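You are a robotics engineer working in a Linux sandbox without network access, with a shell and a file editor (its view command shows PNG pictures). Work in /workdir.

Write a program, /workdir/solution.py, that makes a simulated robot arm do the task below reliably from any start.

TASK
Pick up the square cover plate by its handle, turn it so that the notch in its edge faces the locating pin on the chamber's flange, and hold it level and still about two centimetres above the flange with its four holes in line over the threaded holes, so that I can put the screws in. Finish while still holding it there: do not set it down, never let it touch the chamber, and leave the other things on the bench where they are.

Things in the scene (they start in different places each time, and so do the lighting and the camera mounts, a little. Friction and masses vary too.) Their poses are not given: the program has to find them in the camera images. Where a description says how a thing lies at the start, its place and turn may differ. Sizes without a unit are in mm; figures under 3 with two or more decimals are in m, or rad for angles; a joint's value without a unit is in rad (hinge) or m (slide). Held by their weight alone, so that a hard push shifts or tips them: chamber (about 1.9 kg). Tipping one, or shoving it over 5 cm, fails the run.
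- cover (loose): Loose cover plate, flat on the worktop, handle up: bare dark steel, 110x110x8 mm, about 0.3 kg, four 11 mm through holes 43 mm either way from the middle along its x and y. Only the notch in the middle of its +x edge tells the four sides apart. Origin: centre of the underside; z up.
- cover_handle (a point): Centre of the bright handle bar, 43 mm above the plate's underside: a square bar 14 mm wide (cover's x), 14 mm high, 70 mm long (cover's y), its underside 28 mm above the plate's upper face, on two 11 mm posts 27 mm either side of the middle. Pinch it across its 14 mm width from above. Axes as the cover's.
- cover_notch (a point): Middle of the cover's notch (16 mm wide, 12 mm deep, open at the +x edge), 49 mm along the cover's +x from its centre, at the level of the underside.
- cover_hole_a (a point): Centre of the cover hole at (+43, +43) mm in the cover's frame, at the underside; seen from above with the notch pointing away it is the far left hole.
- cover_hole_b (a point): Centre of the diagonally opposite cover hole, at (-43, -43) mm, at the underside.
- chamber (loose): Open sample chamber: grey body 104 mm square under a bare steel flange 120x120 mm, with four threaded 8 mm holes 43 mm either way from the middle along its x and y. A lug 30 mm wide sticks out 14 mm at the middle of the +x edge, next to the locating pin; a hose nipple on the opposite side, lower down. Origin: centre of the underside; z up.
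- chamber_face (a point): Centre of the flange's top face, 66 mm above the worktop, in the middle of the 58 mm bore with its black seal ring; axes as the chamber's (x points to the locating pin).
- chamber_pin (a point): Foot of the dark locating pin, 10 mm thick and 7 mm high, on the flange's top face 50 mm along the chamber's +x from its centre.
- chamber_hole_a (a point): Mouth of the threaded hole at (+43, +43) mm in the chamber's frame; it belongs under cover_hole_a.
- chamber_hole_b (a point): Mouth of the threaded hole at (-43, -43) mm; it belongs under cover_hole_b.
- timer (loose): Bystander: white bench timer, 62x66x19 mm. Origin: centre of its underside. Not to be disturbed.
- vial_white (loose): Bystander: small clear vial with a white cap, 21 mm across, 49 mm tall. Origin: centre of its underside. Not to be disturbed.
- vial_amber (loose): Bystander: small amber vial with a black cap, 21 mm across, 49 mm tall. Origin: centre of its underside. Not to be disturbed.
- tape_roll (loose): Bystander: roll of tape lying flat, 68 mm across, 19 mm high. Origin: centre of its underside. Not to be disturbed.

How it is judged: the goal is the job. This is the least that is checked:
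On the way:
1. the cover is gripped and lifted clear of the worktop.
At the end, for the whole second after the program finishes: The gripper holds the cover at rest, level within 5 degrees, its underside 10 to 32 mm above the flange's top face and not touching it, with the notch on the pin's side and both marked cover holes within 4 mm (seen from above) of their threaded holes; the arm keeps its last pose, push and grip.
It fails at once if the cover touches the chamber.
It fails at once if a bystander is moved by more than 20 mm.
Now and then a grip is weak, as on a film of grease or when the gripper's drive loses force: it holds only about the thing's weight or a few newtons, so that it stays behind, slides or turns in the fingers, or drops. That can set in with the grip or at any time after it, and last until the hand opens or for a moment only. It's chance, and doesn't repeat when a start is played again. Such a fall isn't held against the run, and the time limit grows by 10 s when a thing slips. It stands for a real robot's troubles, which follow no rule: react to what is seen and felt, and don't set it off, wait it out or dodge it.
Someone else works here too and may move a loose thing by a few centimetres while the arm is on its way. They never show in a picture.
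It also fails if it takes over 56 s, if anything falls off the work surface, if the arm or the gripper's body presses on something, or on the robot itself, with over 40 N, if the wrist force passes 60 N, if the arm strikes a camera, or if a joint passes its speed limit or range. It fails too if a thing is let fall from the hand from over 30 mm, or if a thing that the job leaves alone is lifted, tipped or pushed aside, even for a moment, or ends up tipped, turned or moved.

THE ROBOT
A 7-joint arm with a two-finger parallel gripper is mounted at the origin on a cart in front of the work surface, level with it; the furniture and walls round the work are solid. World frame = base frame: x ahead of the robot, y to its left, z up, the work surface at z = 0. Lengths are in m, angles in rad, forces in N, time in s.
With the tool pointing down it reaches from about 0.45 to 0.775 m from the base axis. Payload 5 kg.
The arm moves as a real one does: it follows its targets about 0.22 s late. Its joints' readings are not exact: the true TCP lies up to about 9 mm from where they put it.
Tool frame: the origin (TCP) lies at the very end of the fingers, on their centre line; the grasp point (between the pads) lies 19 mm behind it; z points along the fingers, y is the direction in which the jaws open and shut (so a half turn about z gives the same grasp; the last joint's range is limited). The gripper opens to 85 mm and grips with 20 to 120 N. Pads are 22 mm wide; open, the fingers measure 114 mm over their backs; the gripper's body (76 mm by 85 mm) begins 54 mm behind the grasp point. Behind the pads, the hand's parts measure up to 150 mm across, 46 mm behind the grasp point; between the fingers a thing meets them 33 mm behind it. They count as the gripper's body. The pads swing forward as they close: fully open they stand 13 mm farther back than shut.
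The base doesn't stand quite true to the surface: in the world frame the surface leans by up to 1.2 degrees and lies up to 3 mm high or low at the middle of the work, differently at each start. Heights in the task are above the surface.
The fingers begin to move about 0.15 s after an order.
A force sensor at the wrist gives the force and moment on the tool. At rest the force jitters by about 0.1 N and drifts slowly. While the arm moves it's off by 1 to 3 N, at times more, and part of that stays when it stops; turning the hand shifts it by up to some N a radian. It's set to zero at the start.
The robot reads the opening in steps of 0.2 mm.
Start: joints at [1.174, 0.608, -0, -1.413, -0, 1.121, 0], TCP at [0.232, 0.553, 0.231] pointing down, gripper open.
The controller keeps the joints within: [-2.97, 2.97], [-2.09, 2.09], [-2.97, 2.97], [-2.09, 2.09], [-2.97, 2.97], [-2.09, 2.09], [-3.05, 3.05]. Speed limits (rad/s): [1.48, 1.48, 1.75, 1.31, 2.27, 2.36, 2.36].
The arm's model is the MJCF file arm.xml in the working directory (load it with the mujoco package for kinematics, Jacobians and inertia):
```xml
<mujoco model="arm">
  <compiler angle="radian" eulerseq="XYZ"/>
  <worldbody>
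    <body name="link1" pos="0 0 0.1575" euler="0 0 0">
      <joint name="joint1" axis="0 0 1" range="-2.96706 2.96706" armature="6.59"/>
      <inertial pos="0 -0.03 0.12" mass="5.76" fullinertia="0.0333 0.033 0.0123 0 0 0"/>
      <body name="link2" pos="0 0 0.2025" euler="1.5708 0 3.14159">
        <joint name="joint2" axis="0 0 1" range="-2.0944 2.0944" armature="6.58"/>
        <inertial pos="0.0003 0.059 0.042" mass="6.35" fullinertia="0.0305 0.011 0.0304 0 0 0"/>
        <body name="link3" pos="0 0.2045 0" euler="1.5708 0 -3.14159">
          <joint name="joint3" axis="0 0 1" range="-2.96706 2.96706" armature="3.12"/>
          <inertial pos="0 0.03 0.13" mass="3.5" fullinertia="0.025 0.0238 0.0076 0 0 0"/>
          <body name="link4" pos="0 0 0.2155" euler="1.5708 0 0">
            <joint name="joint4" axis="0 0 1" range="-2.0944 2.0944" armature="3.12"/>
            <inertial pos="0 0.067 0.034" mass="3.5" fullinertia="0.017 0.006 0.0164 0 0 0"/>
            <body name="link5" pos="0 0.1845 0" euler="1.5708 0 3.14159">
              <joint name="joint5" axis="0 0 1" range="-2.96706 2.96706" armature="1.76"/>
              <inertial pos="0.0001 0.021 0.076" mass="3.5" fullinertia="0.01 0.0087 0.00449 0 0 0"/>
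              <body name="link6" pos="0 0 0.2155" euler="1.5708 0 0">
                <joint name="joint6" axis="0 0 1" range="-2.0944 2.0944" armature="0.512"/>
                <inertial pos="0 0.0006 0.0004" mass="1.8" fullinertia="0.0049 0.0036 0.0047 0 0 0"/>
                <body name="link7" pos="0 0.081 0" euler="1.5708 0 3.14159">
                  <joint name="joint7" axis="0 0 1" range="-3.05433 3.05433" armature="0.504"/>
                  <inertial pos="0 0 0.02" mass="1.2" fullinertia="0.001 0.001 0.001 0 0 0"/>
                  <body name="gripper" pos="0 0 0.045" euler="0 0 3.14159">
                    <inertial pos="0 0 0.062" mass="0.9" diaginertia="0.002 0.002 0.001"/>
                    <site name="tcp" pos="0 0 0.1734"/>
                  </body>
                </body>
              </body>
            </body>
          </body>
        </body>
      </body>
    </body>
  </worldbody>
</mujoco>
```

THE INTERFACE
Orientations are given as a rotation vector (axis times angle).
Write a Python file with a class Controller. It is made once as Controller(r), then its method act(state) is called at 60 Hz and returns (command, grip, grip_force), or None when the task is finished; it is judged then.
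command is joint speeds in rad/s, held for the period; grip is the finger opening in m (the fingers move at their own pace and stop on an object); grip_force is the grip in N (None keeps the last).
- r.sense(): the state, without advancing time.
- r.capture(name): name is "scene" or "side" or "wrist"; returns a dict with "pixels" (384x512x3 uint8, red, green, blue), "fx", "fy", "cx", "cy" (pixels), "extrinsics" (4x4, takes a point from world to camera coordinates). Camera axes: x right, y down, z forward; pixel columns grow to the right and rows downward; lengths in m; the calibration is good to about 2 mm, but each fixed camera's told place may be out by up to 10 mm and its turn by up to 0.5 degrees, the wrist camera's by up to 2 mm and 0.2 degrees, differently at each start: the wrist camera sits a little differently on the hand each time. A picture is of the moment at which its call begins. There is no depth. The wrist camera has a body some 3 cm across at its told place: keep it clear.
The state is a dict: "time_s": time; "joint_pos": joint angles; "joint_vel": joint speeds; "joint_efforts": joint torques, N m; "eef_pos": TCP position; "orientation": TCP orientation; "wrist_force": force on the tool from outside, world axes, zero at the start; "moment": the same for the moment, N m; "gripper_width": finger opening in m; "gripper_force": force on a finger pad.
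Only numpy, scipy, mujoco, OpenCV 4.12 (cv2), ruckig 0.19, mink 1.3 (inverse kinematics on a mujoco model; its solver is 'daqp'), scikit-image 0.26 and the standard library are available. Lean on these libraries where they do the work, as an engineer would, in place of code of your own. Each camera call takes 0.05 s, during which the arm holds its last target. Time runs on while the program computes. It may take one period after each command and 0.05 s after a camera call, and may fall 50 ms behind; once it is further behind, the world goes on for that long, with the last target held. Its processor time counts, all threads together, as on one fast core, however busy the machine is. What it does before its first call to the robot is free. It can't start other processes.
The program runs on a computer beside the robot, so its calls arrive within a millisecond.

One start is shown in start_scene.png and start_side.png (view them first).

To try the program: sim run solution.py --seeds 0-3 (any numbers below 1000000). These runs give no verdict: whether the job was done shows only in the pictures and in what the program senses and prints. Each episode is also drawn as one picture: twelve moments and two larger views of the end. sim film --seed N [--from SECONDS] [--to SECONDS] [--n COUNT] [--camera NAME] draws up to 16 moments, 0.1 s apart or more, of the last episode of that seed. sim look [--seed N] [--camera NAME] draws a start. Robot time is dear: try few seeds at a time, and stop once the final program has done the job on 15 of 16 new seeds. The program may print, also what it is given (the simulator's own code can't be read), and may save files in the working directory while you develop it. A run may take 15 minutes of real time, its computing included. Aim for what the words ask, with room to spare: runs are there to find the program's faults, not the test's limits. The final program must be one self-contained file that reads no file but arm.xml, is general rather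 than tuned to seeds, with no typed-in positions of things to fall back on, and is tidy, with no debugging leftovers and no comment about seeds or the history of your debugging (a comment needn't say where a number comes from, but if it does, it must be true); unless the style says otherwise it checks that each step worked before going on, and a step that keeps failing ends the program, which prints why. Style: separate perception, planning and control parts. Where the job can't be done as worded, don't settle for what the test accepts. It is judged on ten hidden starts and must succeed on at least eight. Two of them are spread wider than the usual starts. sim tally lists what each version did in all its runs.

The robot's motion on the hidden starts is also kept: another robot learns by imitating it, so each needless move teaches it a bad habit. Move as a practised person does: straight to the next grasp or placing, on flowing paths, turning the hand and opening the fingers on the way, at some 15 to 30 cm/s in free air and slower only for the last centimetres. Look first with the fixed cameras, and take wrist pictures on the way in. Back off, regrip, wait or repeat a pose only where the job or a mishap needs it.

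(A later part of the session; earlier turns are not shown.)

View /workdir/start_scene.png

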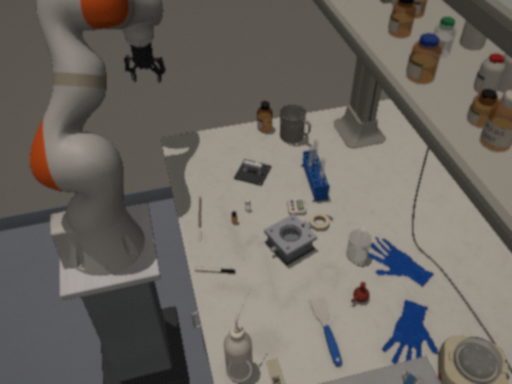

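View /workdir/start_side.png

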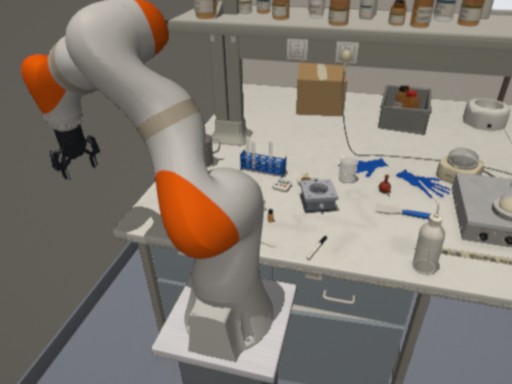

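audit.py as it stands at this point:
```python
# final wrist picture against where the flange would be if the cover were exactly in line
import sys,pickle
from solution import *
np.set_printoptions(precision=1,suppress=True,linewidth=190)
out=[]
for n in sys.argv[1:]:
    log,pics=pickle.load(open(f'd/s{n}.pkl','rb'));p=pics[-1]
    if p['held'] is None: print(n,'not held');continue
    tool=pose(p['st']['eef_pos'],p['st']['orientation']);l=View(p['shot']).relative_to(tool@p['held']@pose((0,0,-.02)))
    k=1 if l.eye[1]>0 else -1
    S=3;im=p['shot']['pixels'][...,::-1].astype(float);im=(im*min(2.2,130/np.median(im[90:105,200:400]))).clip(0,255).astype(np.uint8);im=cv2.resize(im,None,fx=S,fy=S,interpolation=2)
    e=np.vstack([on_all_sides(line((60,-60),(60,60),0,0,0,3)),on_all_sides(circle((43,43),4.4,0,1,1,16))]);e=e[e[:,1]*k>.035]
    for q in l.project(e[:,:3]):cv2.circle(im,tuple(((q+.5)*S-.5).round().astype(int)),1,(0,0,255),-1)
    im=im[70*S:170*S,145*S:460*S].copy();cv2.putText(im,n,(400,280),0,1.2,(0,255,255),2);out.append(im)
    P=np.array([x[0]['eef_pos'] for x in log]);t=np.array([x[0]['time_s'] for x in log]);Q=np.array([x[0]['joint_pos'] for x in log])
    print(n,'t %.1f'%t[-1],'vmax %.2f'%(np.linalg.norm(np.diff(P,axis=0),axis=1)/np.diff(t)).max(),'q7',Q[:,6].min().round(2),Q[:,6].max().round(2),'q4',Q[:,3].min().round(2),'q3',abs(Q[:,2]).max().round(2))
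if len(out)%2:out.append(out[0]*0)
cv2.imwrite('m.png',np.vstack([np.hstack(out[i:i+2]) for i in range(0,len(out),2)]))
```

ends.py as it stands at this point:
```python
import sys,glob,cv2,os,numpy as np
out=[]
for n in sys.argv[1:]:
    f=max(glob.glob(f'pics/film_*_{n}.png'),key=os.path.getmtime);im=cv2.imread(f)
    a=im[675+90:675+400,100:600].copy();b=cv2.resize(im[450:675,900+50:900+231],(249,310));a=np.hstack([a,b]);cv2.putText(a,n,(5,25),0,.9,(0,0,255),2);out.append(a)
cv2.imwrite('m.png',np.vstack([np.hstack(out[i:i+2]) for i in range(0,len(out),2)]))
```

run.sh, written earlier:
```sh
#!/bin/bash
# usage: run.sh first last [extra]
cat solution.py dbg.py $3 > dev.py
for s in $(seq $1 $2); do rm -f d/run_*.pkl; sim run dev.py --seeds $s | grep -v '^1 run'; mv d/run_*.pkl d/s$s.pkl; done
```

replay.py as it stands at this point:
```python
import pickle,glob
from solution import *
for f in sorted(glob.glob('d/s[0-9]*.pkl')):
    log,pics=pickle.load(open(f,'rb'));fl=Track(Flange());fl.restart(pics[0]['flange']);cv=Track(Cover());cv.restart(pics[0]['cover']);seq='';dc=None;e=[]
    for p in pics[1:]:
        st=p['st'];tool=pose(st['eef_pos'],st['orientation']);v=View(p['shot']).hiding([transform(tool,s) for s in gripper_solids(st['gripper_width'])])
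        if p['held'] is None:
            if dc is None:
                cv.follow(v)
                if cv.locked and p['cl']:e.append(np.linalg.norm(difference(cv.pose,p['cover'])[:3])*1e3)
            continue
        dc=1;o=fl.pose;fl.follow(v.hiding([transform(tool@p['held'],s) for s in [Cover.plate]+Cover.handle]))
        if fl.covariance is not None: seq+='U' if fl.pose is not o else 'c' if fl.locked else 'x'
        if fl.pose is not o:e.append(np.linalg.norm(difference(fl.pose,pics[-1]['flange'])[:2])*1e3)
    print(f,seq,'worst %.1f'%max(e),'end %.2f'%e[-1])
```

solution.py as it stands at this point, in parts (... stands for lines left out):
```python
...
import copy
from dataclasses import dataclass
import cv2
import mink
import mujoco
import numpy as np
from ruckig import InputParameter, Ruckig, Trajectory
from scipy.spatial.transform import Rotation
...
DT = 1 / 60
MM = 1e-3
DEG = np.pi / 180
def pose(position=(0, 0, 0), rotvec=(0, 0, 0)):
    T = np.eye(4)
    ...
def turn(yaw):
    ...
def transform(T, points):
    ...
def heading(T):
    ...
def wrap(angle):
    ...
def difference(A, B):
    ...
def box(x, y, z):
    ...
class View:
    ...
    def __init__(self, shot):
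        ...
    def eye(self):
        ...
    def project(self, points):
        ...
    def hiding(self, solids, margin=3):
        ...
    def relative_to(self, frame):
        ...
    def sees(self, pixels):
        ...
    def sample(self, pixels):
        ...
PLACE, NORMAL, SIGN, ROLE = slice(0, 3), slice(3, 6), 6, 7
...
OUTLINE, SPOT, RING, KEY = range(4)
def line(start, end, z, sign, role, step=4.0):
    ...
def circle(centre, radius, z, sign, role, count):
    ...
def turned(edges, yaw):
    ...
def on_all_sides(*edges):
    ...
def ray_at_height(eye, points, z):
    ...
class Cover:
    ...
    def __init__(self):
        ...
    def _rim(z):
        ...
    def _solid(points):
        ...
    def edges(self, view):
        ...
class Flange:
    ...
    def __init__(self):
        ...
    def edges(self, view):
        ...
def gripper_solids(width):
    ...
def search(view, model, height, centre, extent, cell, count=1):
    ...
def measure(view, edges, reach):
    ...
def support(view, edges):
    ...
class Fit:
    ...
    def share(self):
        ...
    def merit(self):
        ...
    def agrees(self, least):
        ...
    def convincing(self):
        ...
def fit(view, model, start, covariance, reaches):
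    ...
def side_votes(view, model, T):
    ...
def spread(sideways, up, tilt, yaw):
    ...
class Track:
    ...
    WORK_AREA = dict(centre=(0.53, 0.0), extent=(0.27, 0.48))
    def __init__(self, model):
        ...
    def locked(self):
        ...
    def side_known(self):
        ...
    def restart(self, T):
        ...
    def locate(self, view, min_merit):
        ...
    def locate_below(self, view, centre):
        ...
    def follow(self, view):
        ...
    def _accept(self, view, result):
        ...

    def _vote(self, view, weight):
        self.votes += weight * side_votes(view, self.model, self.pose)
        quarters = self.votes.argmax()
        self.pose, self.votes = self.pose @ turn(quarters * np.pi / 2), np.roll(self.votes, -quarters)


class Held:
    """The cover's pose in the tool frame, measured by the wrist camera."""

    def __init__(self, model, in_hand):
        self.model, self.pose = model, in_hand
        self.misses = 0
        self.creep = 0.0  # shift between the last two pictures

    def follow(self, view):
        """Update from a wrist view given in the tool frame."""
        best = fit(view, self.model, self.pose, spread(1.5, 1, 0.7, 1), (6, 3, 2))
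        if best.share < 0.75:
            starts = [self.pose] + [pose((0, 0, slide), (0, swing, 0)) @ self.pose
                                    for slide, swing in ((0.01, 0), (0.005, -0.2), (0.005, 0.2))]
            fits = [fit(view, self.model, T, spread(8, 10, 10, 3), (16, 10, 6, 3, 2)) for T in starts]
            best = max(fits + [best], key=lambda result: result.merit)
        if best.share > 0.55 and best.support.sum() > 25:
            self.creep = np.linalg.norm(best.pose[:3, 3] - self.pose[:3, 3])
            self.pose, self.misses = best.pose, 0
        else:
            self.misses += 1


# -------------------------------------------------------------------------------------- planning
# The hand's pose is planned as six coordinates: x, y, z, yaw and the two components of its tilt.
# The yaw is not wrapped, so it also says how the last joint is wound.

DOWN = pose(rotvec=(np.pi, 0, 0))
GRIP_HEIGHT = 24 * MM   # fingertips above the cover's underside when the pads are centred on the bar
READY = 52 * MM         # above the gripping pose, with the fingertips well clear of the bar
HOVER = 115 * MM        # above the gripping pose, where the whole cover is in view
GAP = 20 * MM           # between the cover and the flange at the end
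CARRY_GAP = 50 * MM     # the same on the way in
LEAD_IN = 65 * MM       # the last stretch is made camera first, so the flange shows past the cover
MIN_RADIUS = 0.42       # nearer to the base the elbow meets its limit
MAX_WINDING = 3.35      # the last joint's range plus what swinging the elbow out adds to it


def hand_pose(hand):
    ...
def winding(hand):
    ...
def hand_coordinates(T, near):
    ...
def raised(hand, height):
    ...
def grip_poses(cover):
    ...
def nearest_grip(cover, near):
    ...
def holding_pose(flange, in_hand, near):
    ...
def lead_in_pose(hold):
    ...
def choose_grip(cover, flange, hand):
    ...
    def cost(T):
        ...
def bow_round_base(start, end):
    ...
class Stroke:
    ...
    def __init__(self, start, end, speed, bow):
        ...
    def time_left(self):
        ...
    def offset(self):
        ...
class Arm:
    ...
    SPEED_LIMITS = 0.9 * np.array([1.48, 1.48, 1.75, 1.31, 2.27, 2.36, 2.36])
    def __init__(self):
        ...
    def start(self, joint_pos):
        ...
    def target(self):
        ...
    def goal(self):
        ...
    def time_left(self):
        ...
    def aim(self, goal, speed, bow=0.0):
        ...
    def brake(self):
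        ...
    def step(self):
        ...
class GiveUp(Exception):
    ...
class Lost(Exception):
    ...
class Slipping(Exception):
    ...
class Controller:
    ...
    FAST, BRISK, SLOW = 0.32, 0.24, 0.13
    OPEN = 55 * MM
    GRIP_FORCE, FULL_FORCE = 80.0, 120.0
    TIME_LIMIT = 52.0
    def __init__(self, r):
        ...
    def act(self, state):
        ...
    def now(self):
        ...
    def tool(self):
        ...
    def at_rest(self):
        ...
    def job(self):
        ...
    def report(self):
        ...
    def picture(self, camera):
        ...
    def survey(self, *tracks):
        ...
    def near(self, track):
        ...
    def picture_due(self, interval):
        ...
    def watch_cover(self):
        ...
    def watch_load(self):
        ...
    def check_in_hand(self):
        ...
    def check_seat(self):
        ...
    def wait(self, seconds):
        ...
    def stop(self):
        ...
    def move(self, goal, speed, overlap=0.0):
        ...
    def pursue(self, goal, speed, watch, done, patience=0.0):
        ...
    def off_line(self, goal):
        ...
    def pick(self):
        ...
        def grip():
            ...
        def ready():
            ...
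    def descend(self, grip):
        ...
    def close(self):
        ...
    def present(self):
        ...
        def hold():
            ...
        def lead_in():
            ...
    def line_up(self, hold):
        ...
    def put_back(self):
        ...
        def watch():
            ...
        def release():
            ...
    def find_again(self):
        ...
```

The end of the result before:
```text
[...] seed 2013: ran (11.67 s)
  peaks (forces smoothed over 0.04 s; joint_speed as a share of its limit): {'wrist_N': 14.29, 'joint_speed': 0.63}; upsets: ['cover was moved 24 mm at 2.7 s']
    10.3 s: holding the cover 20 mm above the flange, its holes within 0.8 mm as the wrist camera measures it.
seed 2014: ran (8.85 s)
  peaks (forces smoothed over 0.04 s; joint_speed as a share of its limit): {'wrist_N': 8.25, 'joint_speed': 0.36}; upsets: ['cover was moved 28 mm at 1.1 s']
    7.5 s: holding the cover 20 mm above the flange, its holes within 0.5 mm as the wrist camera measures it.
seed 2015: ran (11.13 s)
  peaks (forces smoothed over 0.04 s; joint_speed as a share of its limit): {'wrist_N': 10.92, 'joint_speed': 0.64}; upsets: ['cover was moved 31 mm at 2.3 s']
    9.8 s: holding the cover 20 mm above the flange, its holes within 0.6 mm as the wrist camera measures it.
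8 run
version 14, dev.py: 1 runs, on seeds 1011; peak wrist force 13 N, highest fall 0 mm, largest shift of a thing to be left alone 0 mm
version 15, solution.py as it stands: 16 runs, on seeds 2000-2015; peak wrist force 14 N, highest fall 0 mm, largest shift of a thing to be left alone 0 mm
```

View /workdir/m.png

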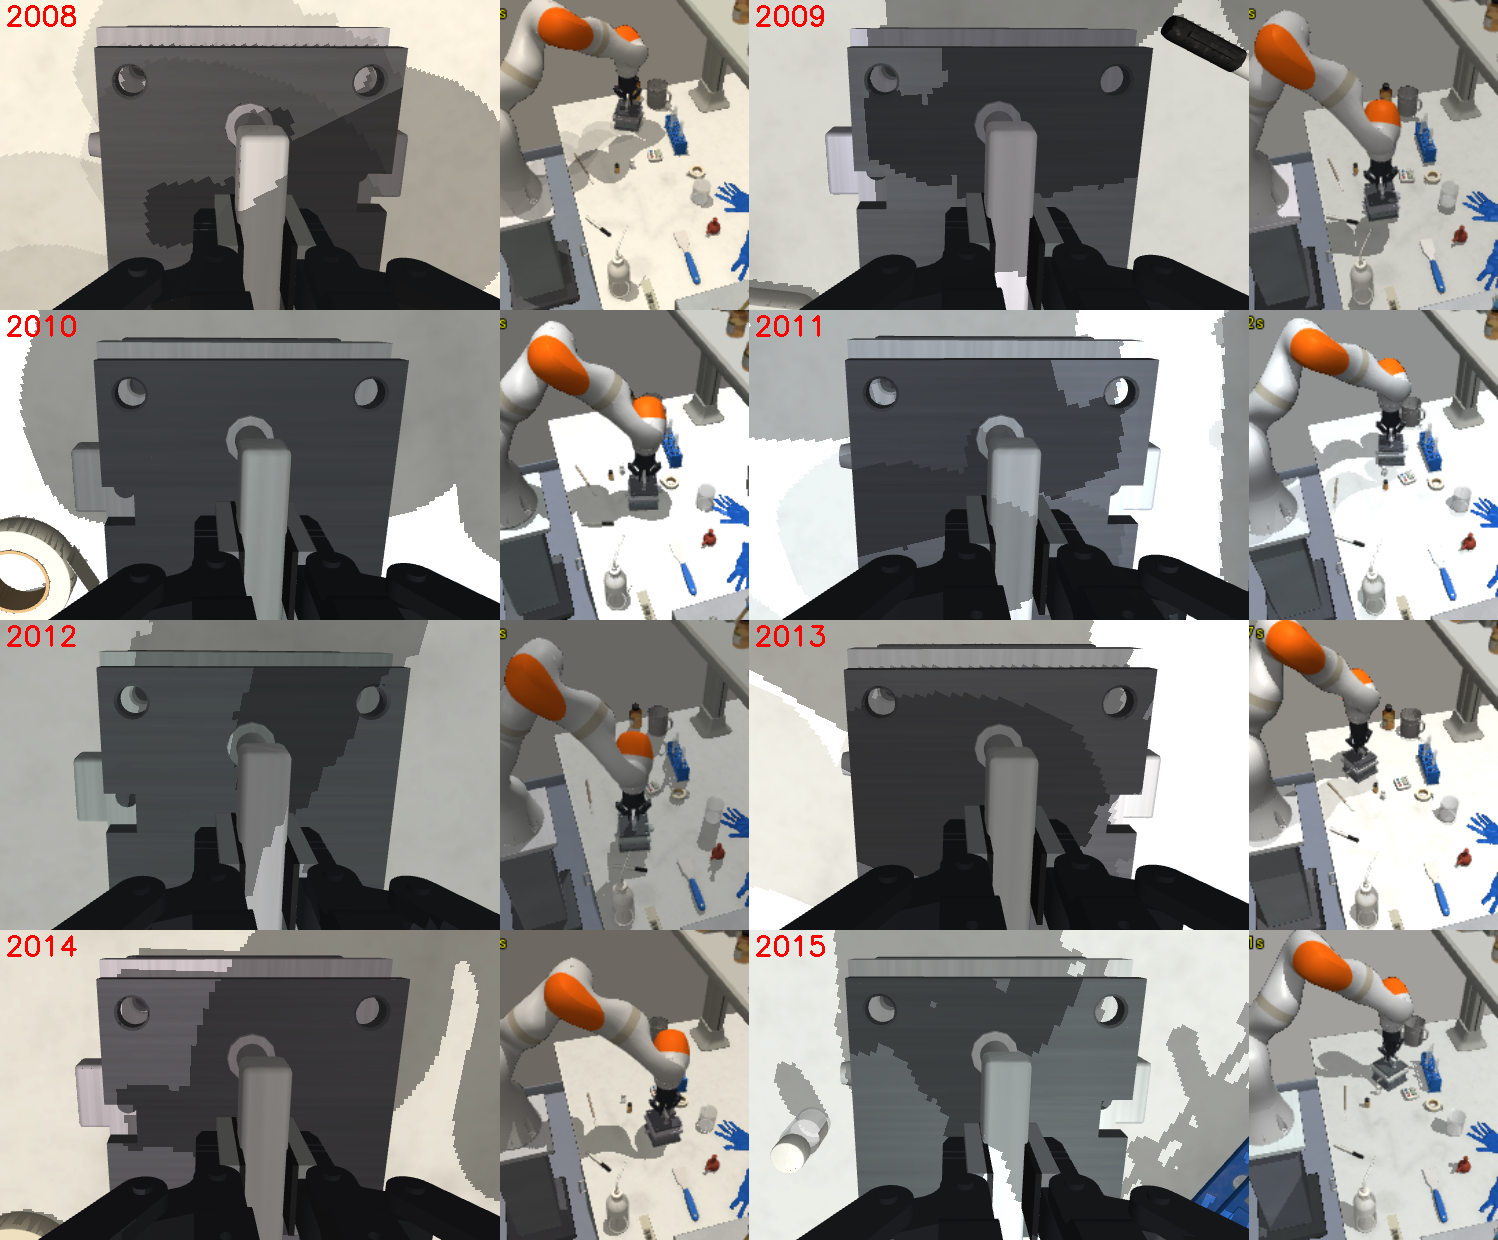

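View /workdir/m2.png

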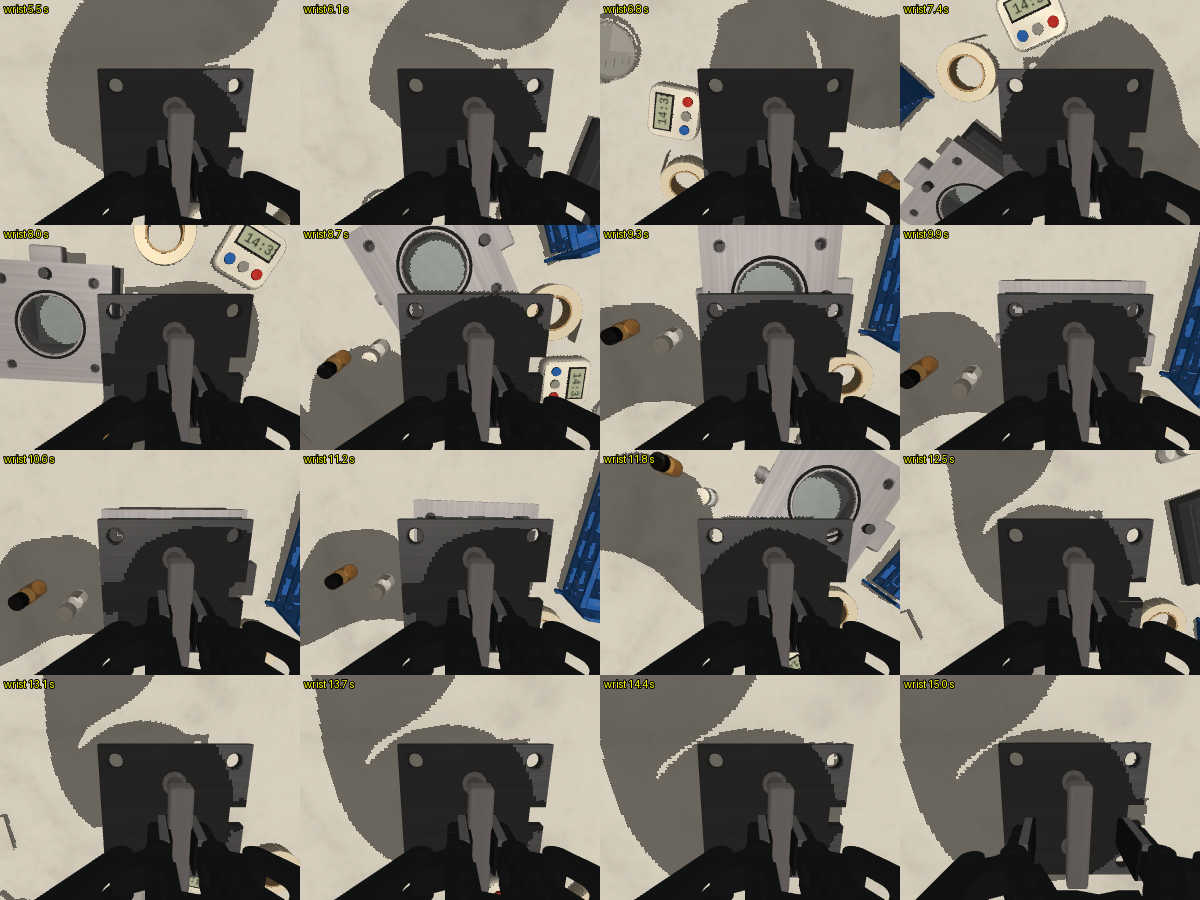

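```bash
cd /workdir; ./run.sh 2000 2000; python show.py 2000 6.6 10.2 | cut -c1-170; python audit.py 2000 >/dev/null;python show.py 2000 6.6 10.2 >/dev/null
```

View /workdir/m.png

```text
seed 2000: ran (20.3 s)
  peaks (forces smoothed over 0.04 s; joint_speed as a share of its limit): {'wrist_N': 9.5, 'joint_speed': 0.76}; upsets: ['cover was moved 18 mm at 2.3 s']
  printed:
    10.0 s: the cover keeps sliding in the fingers; putting it back to grip it again.
    18.9 s: holding the cover 20 mm above the flange, its holes within 0.7 mm as the wrist camera measures it.
    END t=18.9 err [-0.18 -0.58 19.57] yaw -0.21 tilt [-0.49  1.22] held [ 0.12 -1.19 24.53] cpu [ 45.52  47.68  66.59 149.72] 0.0
seed 2000 drawn, picture: /workdir/pics/film_86_2000.png
6.67 [ 572.3 -134.   140. ] held [-0.  -0.8 24.4 90.  -0.1 -0.1] 0 fl [613.1  53.5  65.9   0.    0.    0.2] False 0 [ 4.4 -0.9 -3.1 -1.8] 19 F78
6.97 [ 578.1 -117.2  140. ] held [-0.1 -0.8 24.4 90.  -0.2 -0.1] 0 fl [613.1  53.5  65.9   0.    0.    0.2] False 0 [ 4.4 -0.9 -3.1 -1.8] 21 F78
7.17 [ 581.9 -105.9  140. ] held [-0.  -0.9 24.4 90.  -0.1 -0.2] 0 fl [613.1  53.5  65.9   0.    0.    0.2] False 0 [ 4.4 -0.9 -3.1 -1.8] 21 F78
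7.37 [585.4 -95.4 140.1] held [-0.  -0.9 24.3 90.1 -0.  -0.2] 0 fl [600.5  58.2  71.5   0.6   0.1  -0.1] True 0 [ 7.  -0.9 -3.1 -2.1] 38 F78
7.57 [588.8 -85.1 140.2] held [-0.1 -0.9 24.3 90.1  0.  -0.2] 0 fl [600.2  56.4  73.    0.4  -0.    1.9] True 0 [11.  -6.  -3.1 -9.4] 32 F78
7.77 [589.8 -74.1 141.3] held [-0.1 -1.  24.2 90.1  0.1 -0.3] 0 fl [600.   57.4  71.6   0.4  -0.3   1.5] True 0 [ 16.6  -6.8  -6.9 -15.9] 28 F78
7.97 [587.4 -61.9 144.4] held [-0.1 -1.  24.3 90.1  0.1 -0.3] 0 fl [599.5  57.5  71.2   0.4  -0.3   1.5] True 0 [ 16.6  -6.8  -6.9 -15.9] 21 F78
8.17 [587.6 -50.4 145.7] held [-0.1 -1.  24.3 90.1  0.  -0.4] 0 fl [599.5  57.1  71.4   0.3  -0.2   1.6] True 0 [ 16.6  -6.8  -6.9 -15.9] 29 F78
8.37 [589.8 -39.7 145.5] held [ 0.  -1.  24.4 90.  -0.  -0.4] 0 fl [599.4  56.9  71.7   0.3  -0.2   1.5] True 0 [ 16.6  -6.8  -6.9 -15.9] 20 F78
8.57 [593.  -29.7 145.6] held [ 0.  -1.  24.5 90.  -0.1 -0.5] 0 fl [599.3  56.5  71.8   0.3  -0.2   1.5] True 0 [ 16.6  -6.8  -6.9 -15.9] 24 F78
8.77 [596.1 -20.6 145.9] held [ 0.  -1.  24.6 90.  -0.2 -0.5] 0 fl [599.4  56.2  71.8   0.4  -0.2   1.5] True 0 [ 16.6  -6.8  -6.9 -15.9] 19 F78
8.97 [598.5 -13.3 145.7] held [ 0.2 -1.  24.6 90.  -0.1 -0.6] 0 fl [599.6  56.   71.8   0.4  -0.2   1.5] True 0 [ 16.6  -6.8  -6.9 -15.9] 34 F78
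9.17 [600.1  -3.2 141.1] held [ 0.2 -1.  24.5 90.  -0.1 -0.6] 0 fl [599.8  55.9  71.9   0.4  -0.2   1.5] True 0 [ 16.6  -6.8  -6.9 -15.9] 27 F78
9.37 [600.9  13.6 132.5] held [ 0.1 -1.  24.6 89.9 -0.1 -0.6] 0 fl [599.9  56.   72.5   0.4  -0.3   1.4] True 0 [ 16.6  -6.8  -6.9 -15.9] 24 F78
9.57 [600.9  32.6 123.2] held [ 1.  -1.9 25.4 90.  -0.3 -5.4] 0 fl [599.8  56.2  72.8   0.4  -0.3   1.4] True 0 [ 16.6  -6.8  -6.9 -15.9] 67 F78
9.77 [600.9  49.  118.2] held [ 0.2 -1.8 25.4 89.9 -0.2 -5.3] 0 fl [599.8  56.2  72.8   0.4  -0.3   1.4] True 0 [ 16.6  -6.8  -6.9 -15.9] 45 F120
9.97 [601.1  55.5 117.3] held [ 0.5 -0.6 25.  89.5 -1.2  0.4] 0 fl [599.8  56.2  72.8   0.4  -0.3   1.4] True 0 [ 16.6  -6.8  -6.9 -15.9] 46 F120
```

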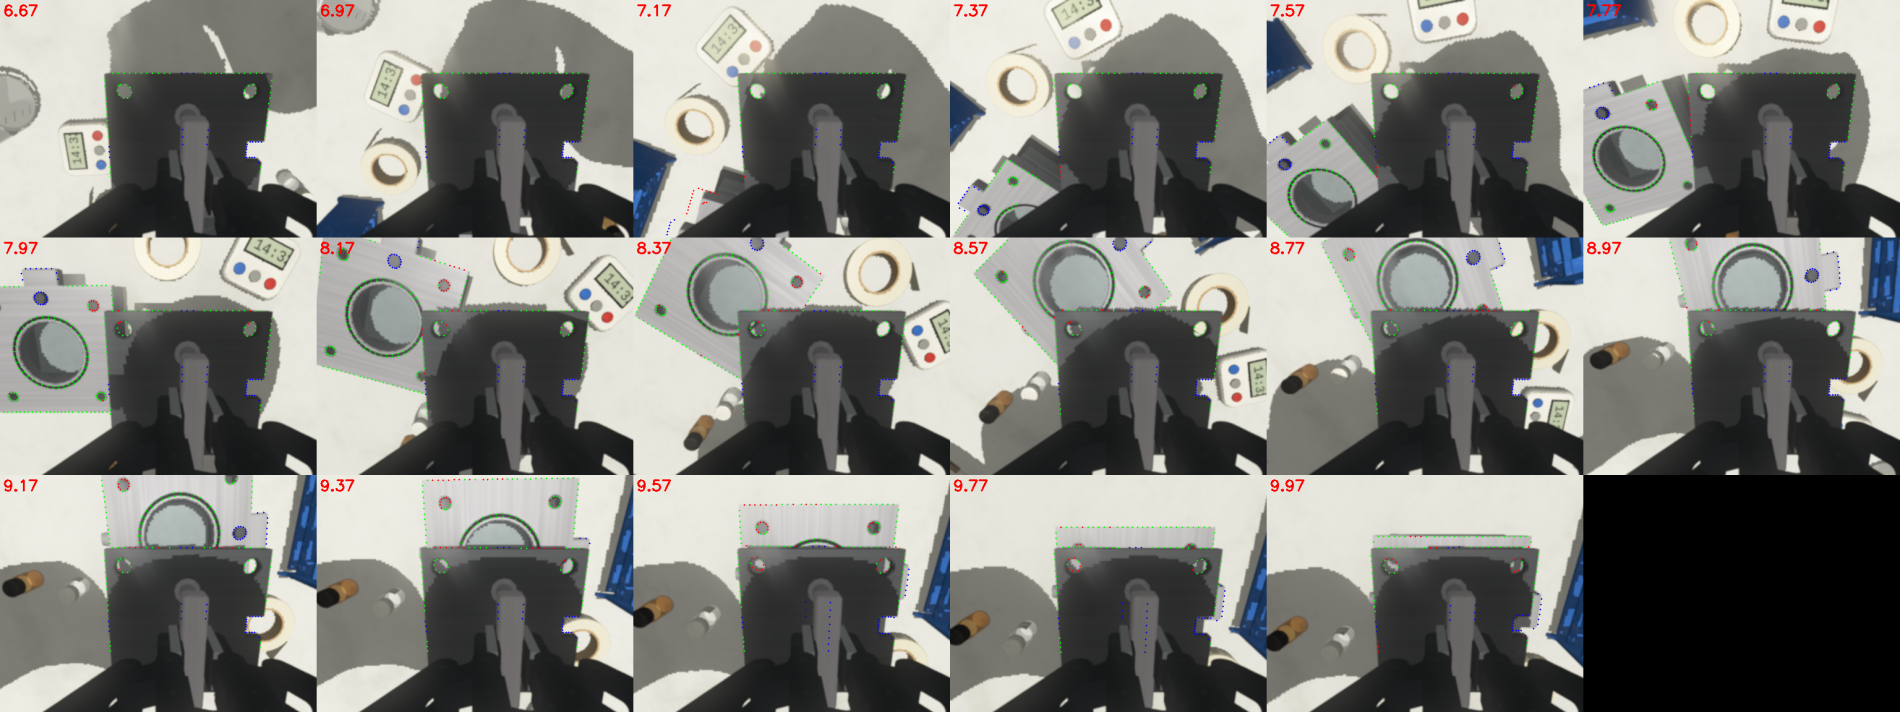

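```bash
cd /workdir; python - <<'E'
s=open('solution.py').read()
i=s.index("class Held:");j=s.index("# -------------------------------------------------------------------------------------- planning")
s=s[:i]+'''class Held:
    """The cover's pose in the tool frame, measured by the wrist camera."""

    def __init__(self, model, in_hand):
        self.model, self.pose = model, in_hand
        self.prior = spread(1.5, 1, 0.7, 1)  # the closing fingers may have nudged it any way
        self.misses = 0
        self.creep = 0.0  # shift between the last two pictures

    @staticmethod
    def between_pads(slide, swing):
        """Covariance for a bar between flat pads, where it can only slide (mm) and swing (degrees)."""
        return np.diag(np.square([slide * MM, 0.3 * MM, slide * MM, 0.15 * DEG, swing * DEG, 0.2 * DEG]))

    def follow(self, view):
        """Update from a wrist view given in the tool frame."""
        best = fit(view, self.model, self.pose, self.prior, (6, 3, 2))
        if best.share < 0.75:
            starts = [self.pose] + [pose((0, 0, slide), (0, swing, 0)) @ self.pose
                                    for slide, swing in ((0.01, 0), (0.005, -0.2), (0.005, 0.2))]
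            slipped = max((fit(view, self.model, T, self.between_pads(10, 10), (16, 10, 6, 3, 2)) for T in starts),
                          key=lambda result: result.merit)
            if slipped.merit > best.merit + 8:
                best = slipped
        if best.share > 0.5 and best.support.sum() > 25:
            self.creep = np.linalg.norm(best.pose[:3, 3] - self.pose[:3, 3])
            self.pose, self.prior, self.misses = best.pose, self.between_pads(1.2, 0.7), 0
        else:
            self.misses += 1


'''+s[j:]
open('solution.py','w').write(s)
E
cat > replay2.py <<'E'
import pickle,glob
import solution as S
from solution import *
np.set_printoptions(precision=1,suppress=True,linewidth=170)
for f in sorted(glob.glob('d/s[0-9]*.pkl')):
    log,pics=pickle.load(open(f,'rb'));h=None;segs=[]
    for p in pics[1:]:
        if p['held'] is None: h=None;continue
        st=p['st'];tool=pose(st['eef_pos'],st['orientation']);v=View(p['shot']).hiding([transform(tool,s) for s in gripper_solids(st['gripper_width'])]).relative_to(tool)
        if h is None: h=Held(Cover(),np.linalg.inv(tool)@p['cover']);segs.append([]);first=None
        h.follow(v);first=h.pose if first is None else first
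        l=v.relative_to(h.pose);e=h.model.edges(l);sh=support(l,e[e[:,ROLE]!=KEY]).mean()
        segs[-1].append(np.r_[difference(h.pose,first)*[1e3,1e3,1e3,57.3,57.3,57.3],h.misses,1-sh,h.creep*1e3])
    print(f,*[str(abs(np.array(s)).max(0))+' creep end %.2f'%s[-1][-1] for s in segs])
E
python replay2.py
```

```text
d/s0.pkl [0.1 0.2 0.1 0.  0.1 0.1 0.  0.1 0.2] creep end 0.04
d/s1.pkl [0.1 0.1 0.3 0.  0.2 0.1 0.  0.1 1.6] creep end 0.04
d/s10.pkl [0.2 0.1 0.2 0.  0.2 0.1 0.  0.1 1.7] creep end 0.04
d/s1011.pkl [0.1 0.1 0.2 0.  0.2 0.  0.  0.1 1. ] creep end 0.06
d/s11.pkl [0.2 0.2 0.2 0.  0.2 0.1 0.  0.1 0.7] creep end 0.02
d/s12.pkl [0.1 0.1 0.2 0.  0.1 0.1 0.  0.  0.7] creep end 0.03
d/s13.pkl [0.1 0.1 0.3 0.  0.3 0.  0.  0.1 0.4] creep end 0.05
d/s14.pkl [0.1 0.6 0.5 0.  0.4 0.1 0.  0.  0.8] creep end 0.04
d/s15.pkl [0.1 0.1 0.1 0.  0.3 0.1 0.  0.1 2.2] creep end 0.03
d/s16.pkl [0.1 0.2 0.3 0.  0.2 0.2 0.  0.1 0.6] creep end 0.06 [0.1 0.2 7.8 0.  0.1 0.  0.  0.  7.8] creep end 7.77 [0.1 0.1 0.1 0.  0.1 0.1 0.  0.1 0.7] creep end 0.02
d/s17.pkl [0.1 0.2 0.1 0.1 0.2 0.1 0.  0.1 0.9] creep end 0.02
d/s19.pkl [ 1.   0.3 24.9  0.   1.3  0.   0.   0.1 24.6] creep end 24.63 [0.1 0.1 0.2 0.  0.1 0.  0.  0.  1.7] creep end 0.03
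d/s2.pkl [0.3 0.1 0.2 0.  0.1 0.1 0.  0.1 0.5] creep end 0.03
d/s20.pkl [0.1 0.  0.2 0.  0.2 0.1 0.  0.1 0.6] creep end 0.02
d/s2000.pkl [0.3 0.1 0.3 0.1 0.2 0.1 0.  0.3 1.3] creep end 0.03 [0.1 0.1 0.1 0.  0.1 0.2 0.  0.2 1. ] creep end 0.15
d/s21.pkl [ 1.   0.5 33.6  0.   0.2  0.1  0.   0.1 33.5] creep end 33.53 [0.1 0.1 0.1 0.  0.1 0.2 0.  0.1 0.2] creep end 0.04
d/s22.pkl [ 0.2  0.  27.1  0.   0.1  0.1  0.   0.  26. ] creep end 26.02 [0.1 0.  0.1 0.  0.2 0.1 0.  0.1 0.5] creep end 0.03
d/s23.pkl [0.3 0.1 0.1 0.  0.2 0.  0.  0.1 0.4] creep end 0.01
d/s3.pkl [0.2 0.2 0.3 0.  0.1 0.1 0.  0.2 0.6] creep end 0.04
d/s4.pkl [0.1 0.1 0.2 0.  0.1 0.  0.  0.2 0.5] creep end 0.03
d/s5.pkl [0.  0.1 0.2 0.  0.2 0.1 0.  0.1 0.6] creep end 0.02
d/s6.pkl [0.1 0.1 0.2 0.  0.2 0.1 1.  0.9 0.2] creep end 0.17 [0.1 0.  0.1 0.  0.1 0.1 0.  0.1 0.4] creep end 0.03
d/s7.pkl [0.2 0.1 3.2 0.  0.4 0.1 0.  0.1 2.4] creep end 0.03
d/s8.pkl [0.2 0.2 0.1 0.  0.2 0.1 0.  0.2 1.4] creep end 0.01
d/s9.pkl [0.1 0.1 0.2 0.  0.2 0.1 0.  0.1 0.4] creep end 0.02
```

```bash
cd /workdir; python - <<'E'
s=open('solution.py').read()
def rep(a,b):
    global s
    assert s.count(a)==1,(s.count(a),a)
    s=s.replace(a,b)
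rep("        self.prior = spread(1.5, 1, 0.7, 1)  # the closing fingers may have nudged it any way\n","        # The closing fingers may have nudged it any way, so the first fit is a loose one.\n        self.prior, self.reaches = spread(3, 1.5, 0.7, 1.5), (14, 9, 5, 3, 2)\n")
rep("self.prior, (6, 3, 2))","self.prior, self.reaches)")
rep("            self.pose, self.prior, self.misses = best.pose, self.between_pads(1.2, 0.7), 0\n","            self.pose, self.misses = best.pose, 0\n            self.prior, self.reaches = self.between_pads(1.2, 0.7), (6, 3, 2)\n")
open('solution.py','w').write(s)
E
cat > replay3.py <<'E'
import pickle,glob
from solution import *
np.set_printoptions(precision=2,suppress=True,linewidth=170);R=[]
for f in sorted(glob.glob('d/s[0-9]*.pkl')):
    log,pics=pickle.load(open(f,'rb'));p=next(p for p in pics if p['held'] is not None)
    st=p['st'];tool=pose(st['eef_pos'],st['orientation']);v=View(p['shot']).hiding([transform(tool,s) for s in gripper_solids(st['gripper_width'])]).relative_to(tool)
    for dy in(-4,-2.5,0,2.5,4):
        h=Held(Cover(),pose((.0005,dy*1e-3,0),(0,0,.005))@p['held']);h.follow(v);R.append(np.r_[difference(h.pose,p['held'])*[1e3,1e3,1e3,57.3,57.3,57.3],h.misses])
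print(abs(np.array(R)).max(0))
E
python replay3.py; python replay2.py | grep 's2000\|s7\|s15\|s19'; sim run solution.py --seeds 2000 | grep -v 'printed:\|drawn';  sim run solution.py --seeds 3000-3007 | grep -v 'printed:\|drawn'; python ends.py $(seq 3000 3007)
```

View /workdir/m.png

```text
[0.5  2.81 5.49 0.28 0.49 0.05 0.  ]
d/s15.pkl [0.1 0.1 0.2 0.  0.2 0.1 0.  0.1 2.3] creep end 0.03
d/s19.pkl [ 1.   0.3 24.9  0.   1.3  0.1  0.   0.  24.6] creep end 24.60 [0.1 0.1 0.2 0.  0.2 0.1 0.  0.  1.7] creep end 0.04
d/s2000.pkl [0.3 0.1 0.3 0.  0.2 0.1 0.  0.3 1.3] creep end 0.01 [0.1 0.1 0.1 0.  0.1 0.2 0.  0.2 1. ] creep end 0.15
d/s7.pkl [0.2 0.  3.2 0.  0.4 0.1 0.  0.1 2.4] creep end 0.03
seed 2000: ran (11.52 s)
  peaks (forces smoothed over 0.04 s; joint_speed as a share of its limit): {'wrist_N': 9.5, 'joint_speed': 0.74}; upsets: ['cover was moved 18 mm at 2.3 s']
    10.2 s: holding the cover 20 mm above the flange, its holes within 0.5 mm as the wrist camera measures it.
1 run
seed 3000: ran (9.18 s)
  peaks (forces smoothed over 0.04 s; joint_speed as a share of its limit): {'wrist_N': 16.31, 'joint_speed': 0.59}; upsets: ['cover was moved 17 mm at 2.2 s']
    7.8 s: holding the cover 20 mm above the flange, its holes within 0.8 mm as the wrist camera measures it.
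seed 3001: ran (10.48 s)
  peaks (forces smoothed over 0.04 s; joint_speed as a share of its limit): {'wrist_N': 9.21, 'joint_speed': 0.67}
    9.1 s: holding the cover 20 mm above the flange, its holes within 0.9 mm as the wrist camera measures it.
seed 3002: ran (10.1 s)
  peaks (forces smoothed over 0.04 s; joint_speed as a share of its limit): {'wrist_N': 8.08, 'joint_speed': 0.51}
    8.8 s: holding the cover 20 mm above the flange, its holes within 0.6 mm as the wrist camera measures it.
seed 3003: ran (9.42 s)
  peaks (forces smoothed over 0.04 s; joint_speed as a share of its limit): {'wrist_N': 10.74, 'joint_speed': 0.68}
    8.1 s: holding the cover 20 mm above the flange, its holes within 0.7 mm as the wrist camera measures it.
seed 3004: ran (8.55 s)
  peaks (forces smoothed over 0.04 s; joint_speed as a share of its limit): {'wrist_N': 7.82, 'joint_speed': 0.52}
    7.2 s: holding the cover 20 mm above the flange, its holes within 0.2 mm as the wrist camera measures it.
seed 3005: ran (9.17 s)
  peaks (forces smoothed over 0.04 s; joint_speed as a share of its limit): {'wrist_N': 10.34, 'joint_speed': 0.5}; upsets: ['cover was moved 35 mm at 2.3 s']
    7.8 s: holding the cover 20 mm above the flange, its holes within 0.4 mm as the wrist camera measures it.
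seed 3006: ran (9.25 s)
  peaks (forces smoothed over 0.04 s; joint_speed as a share of its limit): {'wrist_N': 10.51, 'joint_speed': 0.49}; upsets: ['cover was moved 27 mm at 2.5 s']
    7.9 s: holding the cover 20 mm above the flange, its holes within 1.1 mm as the wrist camera measures it.
seed 3007: ran (11.35 s)
  peaks (forces smoothed over 0.04 s; joint_speed as a share of its limit): {'wrist_N': 9.89, 'joint_speed': 0.69}; upsets: ['cover was moved 22 mm at 2.7 s']
    10.0 s: holding the cover 20 mm above the flange, its holes within 0.7 mm as the wrist camera measures it.
8 run
```

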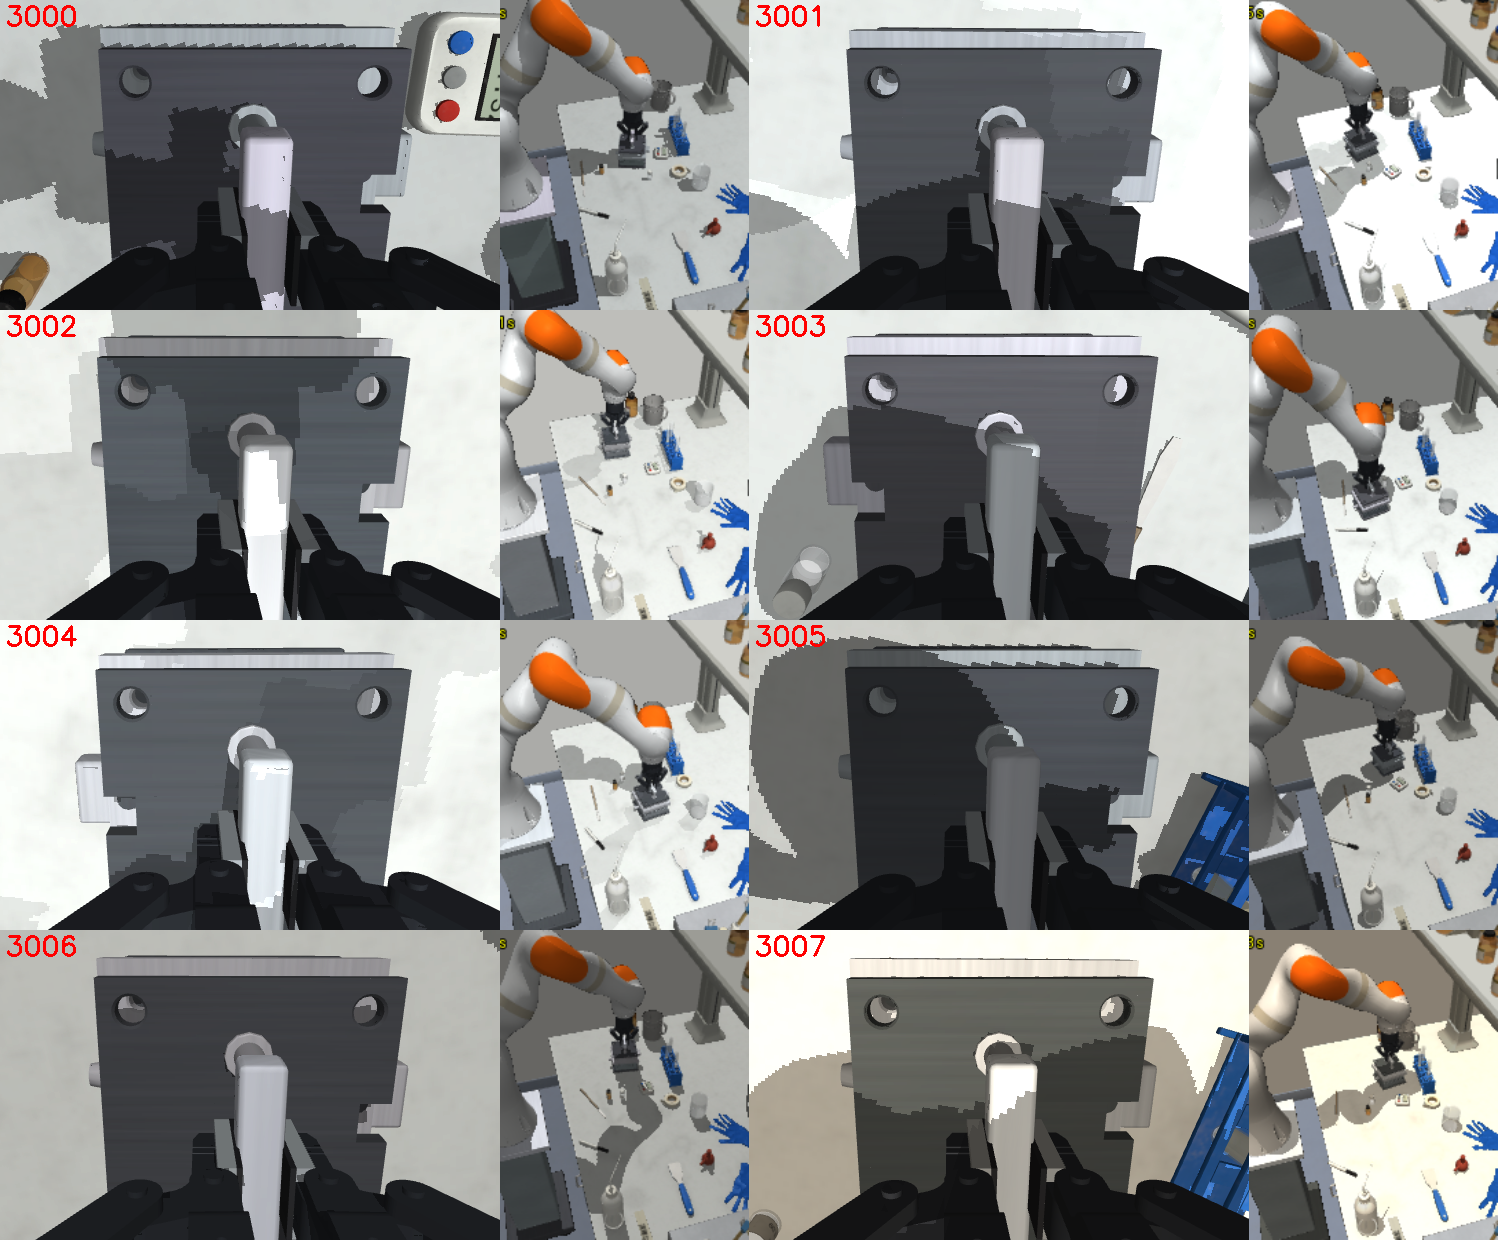

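```bash
cd /workdir; cat > replay3.py <<'E'
import pickle,glob
from solution import *
np.set_printoptions(precision=2,suppress=True,linewidth=170);n=0
for f in sorted(glob.glob('d/s[0-9]*.pkl')):
    log,pics=pickle.load(open(f,'rb'));ps=[p for p in pics if p['held'] is not None][:4];V=[]
    for p in ps:
        st=p['st'];tool=pose(st['eef_pos'],st['orientation']);V.append(View(p['shot']).hiding([transform(tool,s) for s in gripper_solids(st['gripper_width'])]).relative_to(tool))
    for dy in(-4,-3,-2.5,-1.5,0,1.5,2.5,3,4):
        n+=1;h=Held(Cover(),pose((.0005,dy*1e-3,0),(0,0,.005))@ps[0]['held']);h.follow(V[0]);d=difference(h.pose,ps[0]['held'])*1e3
        if abs(d[:3]).max()>.8:
            print(f,dy,d[:3])
            for v,p in zip(V[1:],ps[1:]): h.follow(v);print('    then',difference(h.pose,p['held'])[:3]*1e3,h.misses)
print(n)
E
python replay3.py
```

```text
d/s20.pkl -4 [ 0.5  -2.81 -5.49]
    then [ 0.48 -2.81 -5.73] 0
    then [ 0.48 -2.79 -5.77] 0
    then [ 0.49 -2.78 -5.71] 0
225
```

```bash
cd /workdir; sim run solution.py --seeds 3008-3015 | grep -v 'printed:\|drawn'; python ends.py $(seq 3008 3015); sim tally | tail -3; mkdir -p dev && mv p_*.py t[1-5].py v1.py probe*.py inj_*.py replay*.py dbg.py dev.py run.sh show.py audit.py prof.py ends.py solution_v13.txt d dev/; grep -n -i 'seed\|debug\|open(\|pickle' solution.py; awk 'length>120' solution.py; wc -l solution.py
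```

View /workdir/m.png

```text
seed 3008: ran (12.18 s)
  peaks (forces smoothed over 0.04 s; joint_speed as a share of its limit): {'wrist_N': 11.74, 'joint_speed': 0.43}; upsets: ['cover was moved 26 mm at 1.5 s']
    4.3 s: the cover has slid too far in the fingers; putting it back to grip it again.
    4.6 s: the cover has slipped out of the fingers; looking for it.
    10.8 s: holding the cover 20 mm above the flange, its holes within 0.2 mm as the wrist camera measures it.
seed 3009: ran (8.6 s)
  peaks (forces smoothed over 0.04 s; joint_speed as a share of its limit): {'wrist_N': 7.17, 'joint_speed': 0.62}; upsets: ['cover was moved 21 mm at 1.1 s']
    7.2 s: holding the cover 20 mm above the flange, its holes within 0.6 mm as the wrist camera measures it.
seed 3010: ran (9.87 s)
  peaks (forces smoothed over 0.04 s; joint_speed as a share of its limit): {'wrist_N': 15.04, 'joint_speed': 0.51}; upsets: ['cover was moved 18 mm at 2.2 s']
    8.5 s: holding the cover 20 mm above the flange, its holes within 0.1 mm as the wrist camera measures it.
seed 3011: ran (10.28 s)
  peaks (forces smoothed over 0.04 s; joint_speed as a share of its limit): {'wrist_N': 8.35, 'joint_speed': 0.38}; upsets: ['cover was moved 27 mm at 1.5 s']
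    8.9 s: holding the cover 20 mm above the flange, its holes within 0.4 mm as the wrist camera measures it.
seed 3012: ran (9.62 s)
  peaks (forces smoothed over 0.04 s; joint_speed as a share of its limit): {'wrist_N': 12.35, 'joint_speed': 0.51}
    8.3 s: holding the cover 20 mm above the flange, its holes within 0.7 mm as the wrist camera measures it.
seed 3013: ran (10.67 s)
  peaks (forces smoothed over 0.04 s; joint_speed as a share of its limit): {'wrist_N': 8.42, 'joint_speed': 0.51}
    9.3 s: holding the cover 20 mm above the flange, its holes within 0.1 mm as the wrist camera measures it.
seed 3014: ran (10.15 s)
  peaks (forces smoothed over 0.04 s; joint_speed as a share of its limit): {'wrist_N': 9.25, 'joint_speed': 0.52}; upsets: ['cover was moved 22 mm at 2.4 s']
    8.8 s: holding the cover 20 mm above the flange, its holes within 0.2 mm as the wrist camera measures it.
seed 3015: ran (11.27 s)
  peaks (forces smoothed over 0.04 s; joint_speed as a share of its limit): {'wrist_N': 9.59, 'joint_speed': 0.67}; upsets: ['cover was moved 17 mm at 2.3 s']
    9.9 s: holding the cover 20 mm above the flange, its holes within 1.4 mm as the wrist camera measures it.
8 run
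version 14, dev.py: 2 runs, on seeds 1011,2000; peak wrist force 13 N, highest fall 0 mm, largest shift of a thing to be left alone 0 mm
version 15, solution.py: 16 runs, on seeds 2000-2015; peak wrist force 14 N, highest fall 0 mm, largest shift of a thing to be left alone 0 mm
version 16, solution.py as it stands: 17 runs, on seeds 2000,3000-3015; peak wrist force 16 N, highest fall 0 mm, largest shift of a thing to be left alone 0 mm
1041 solution.py
```

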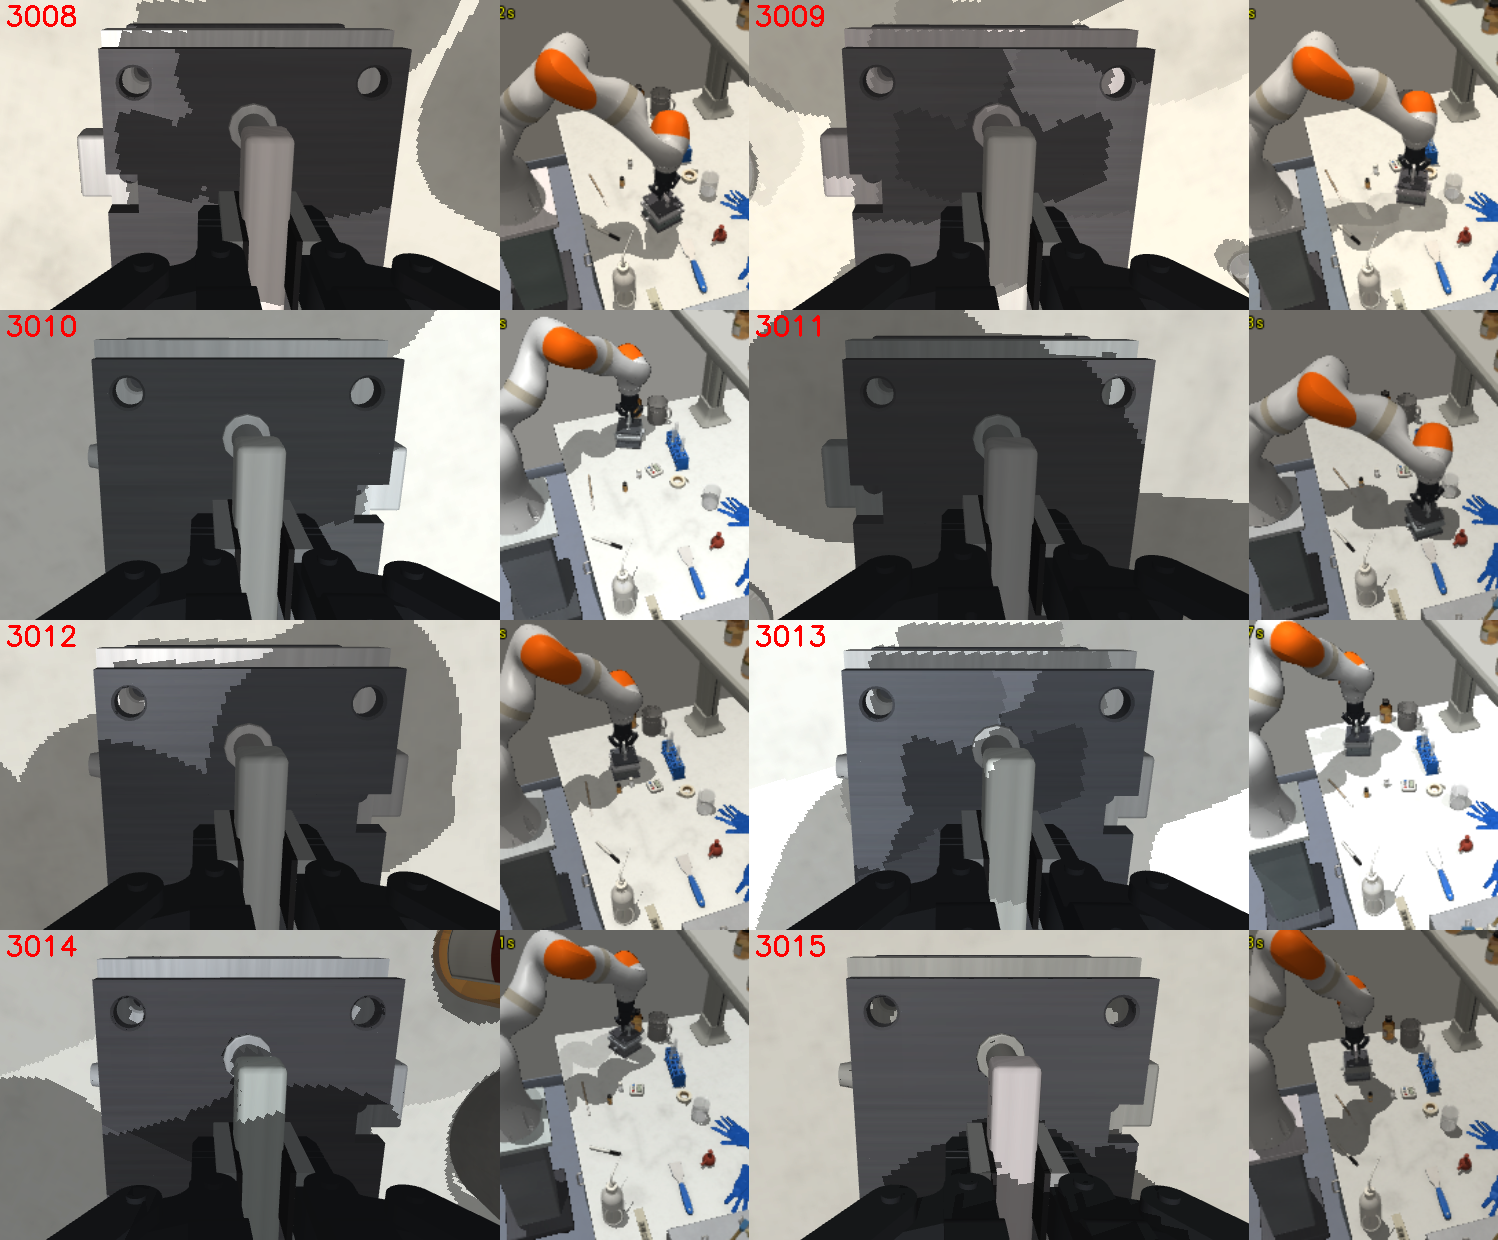

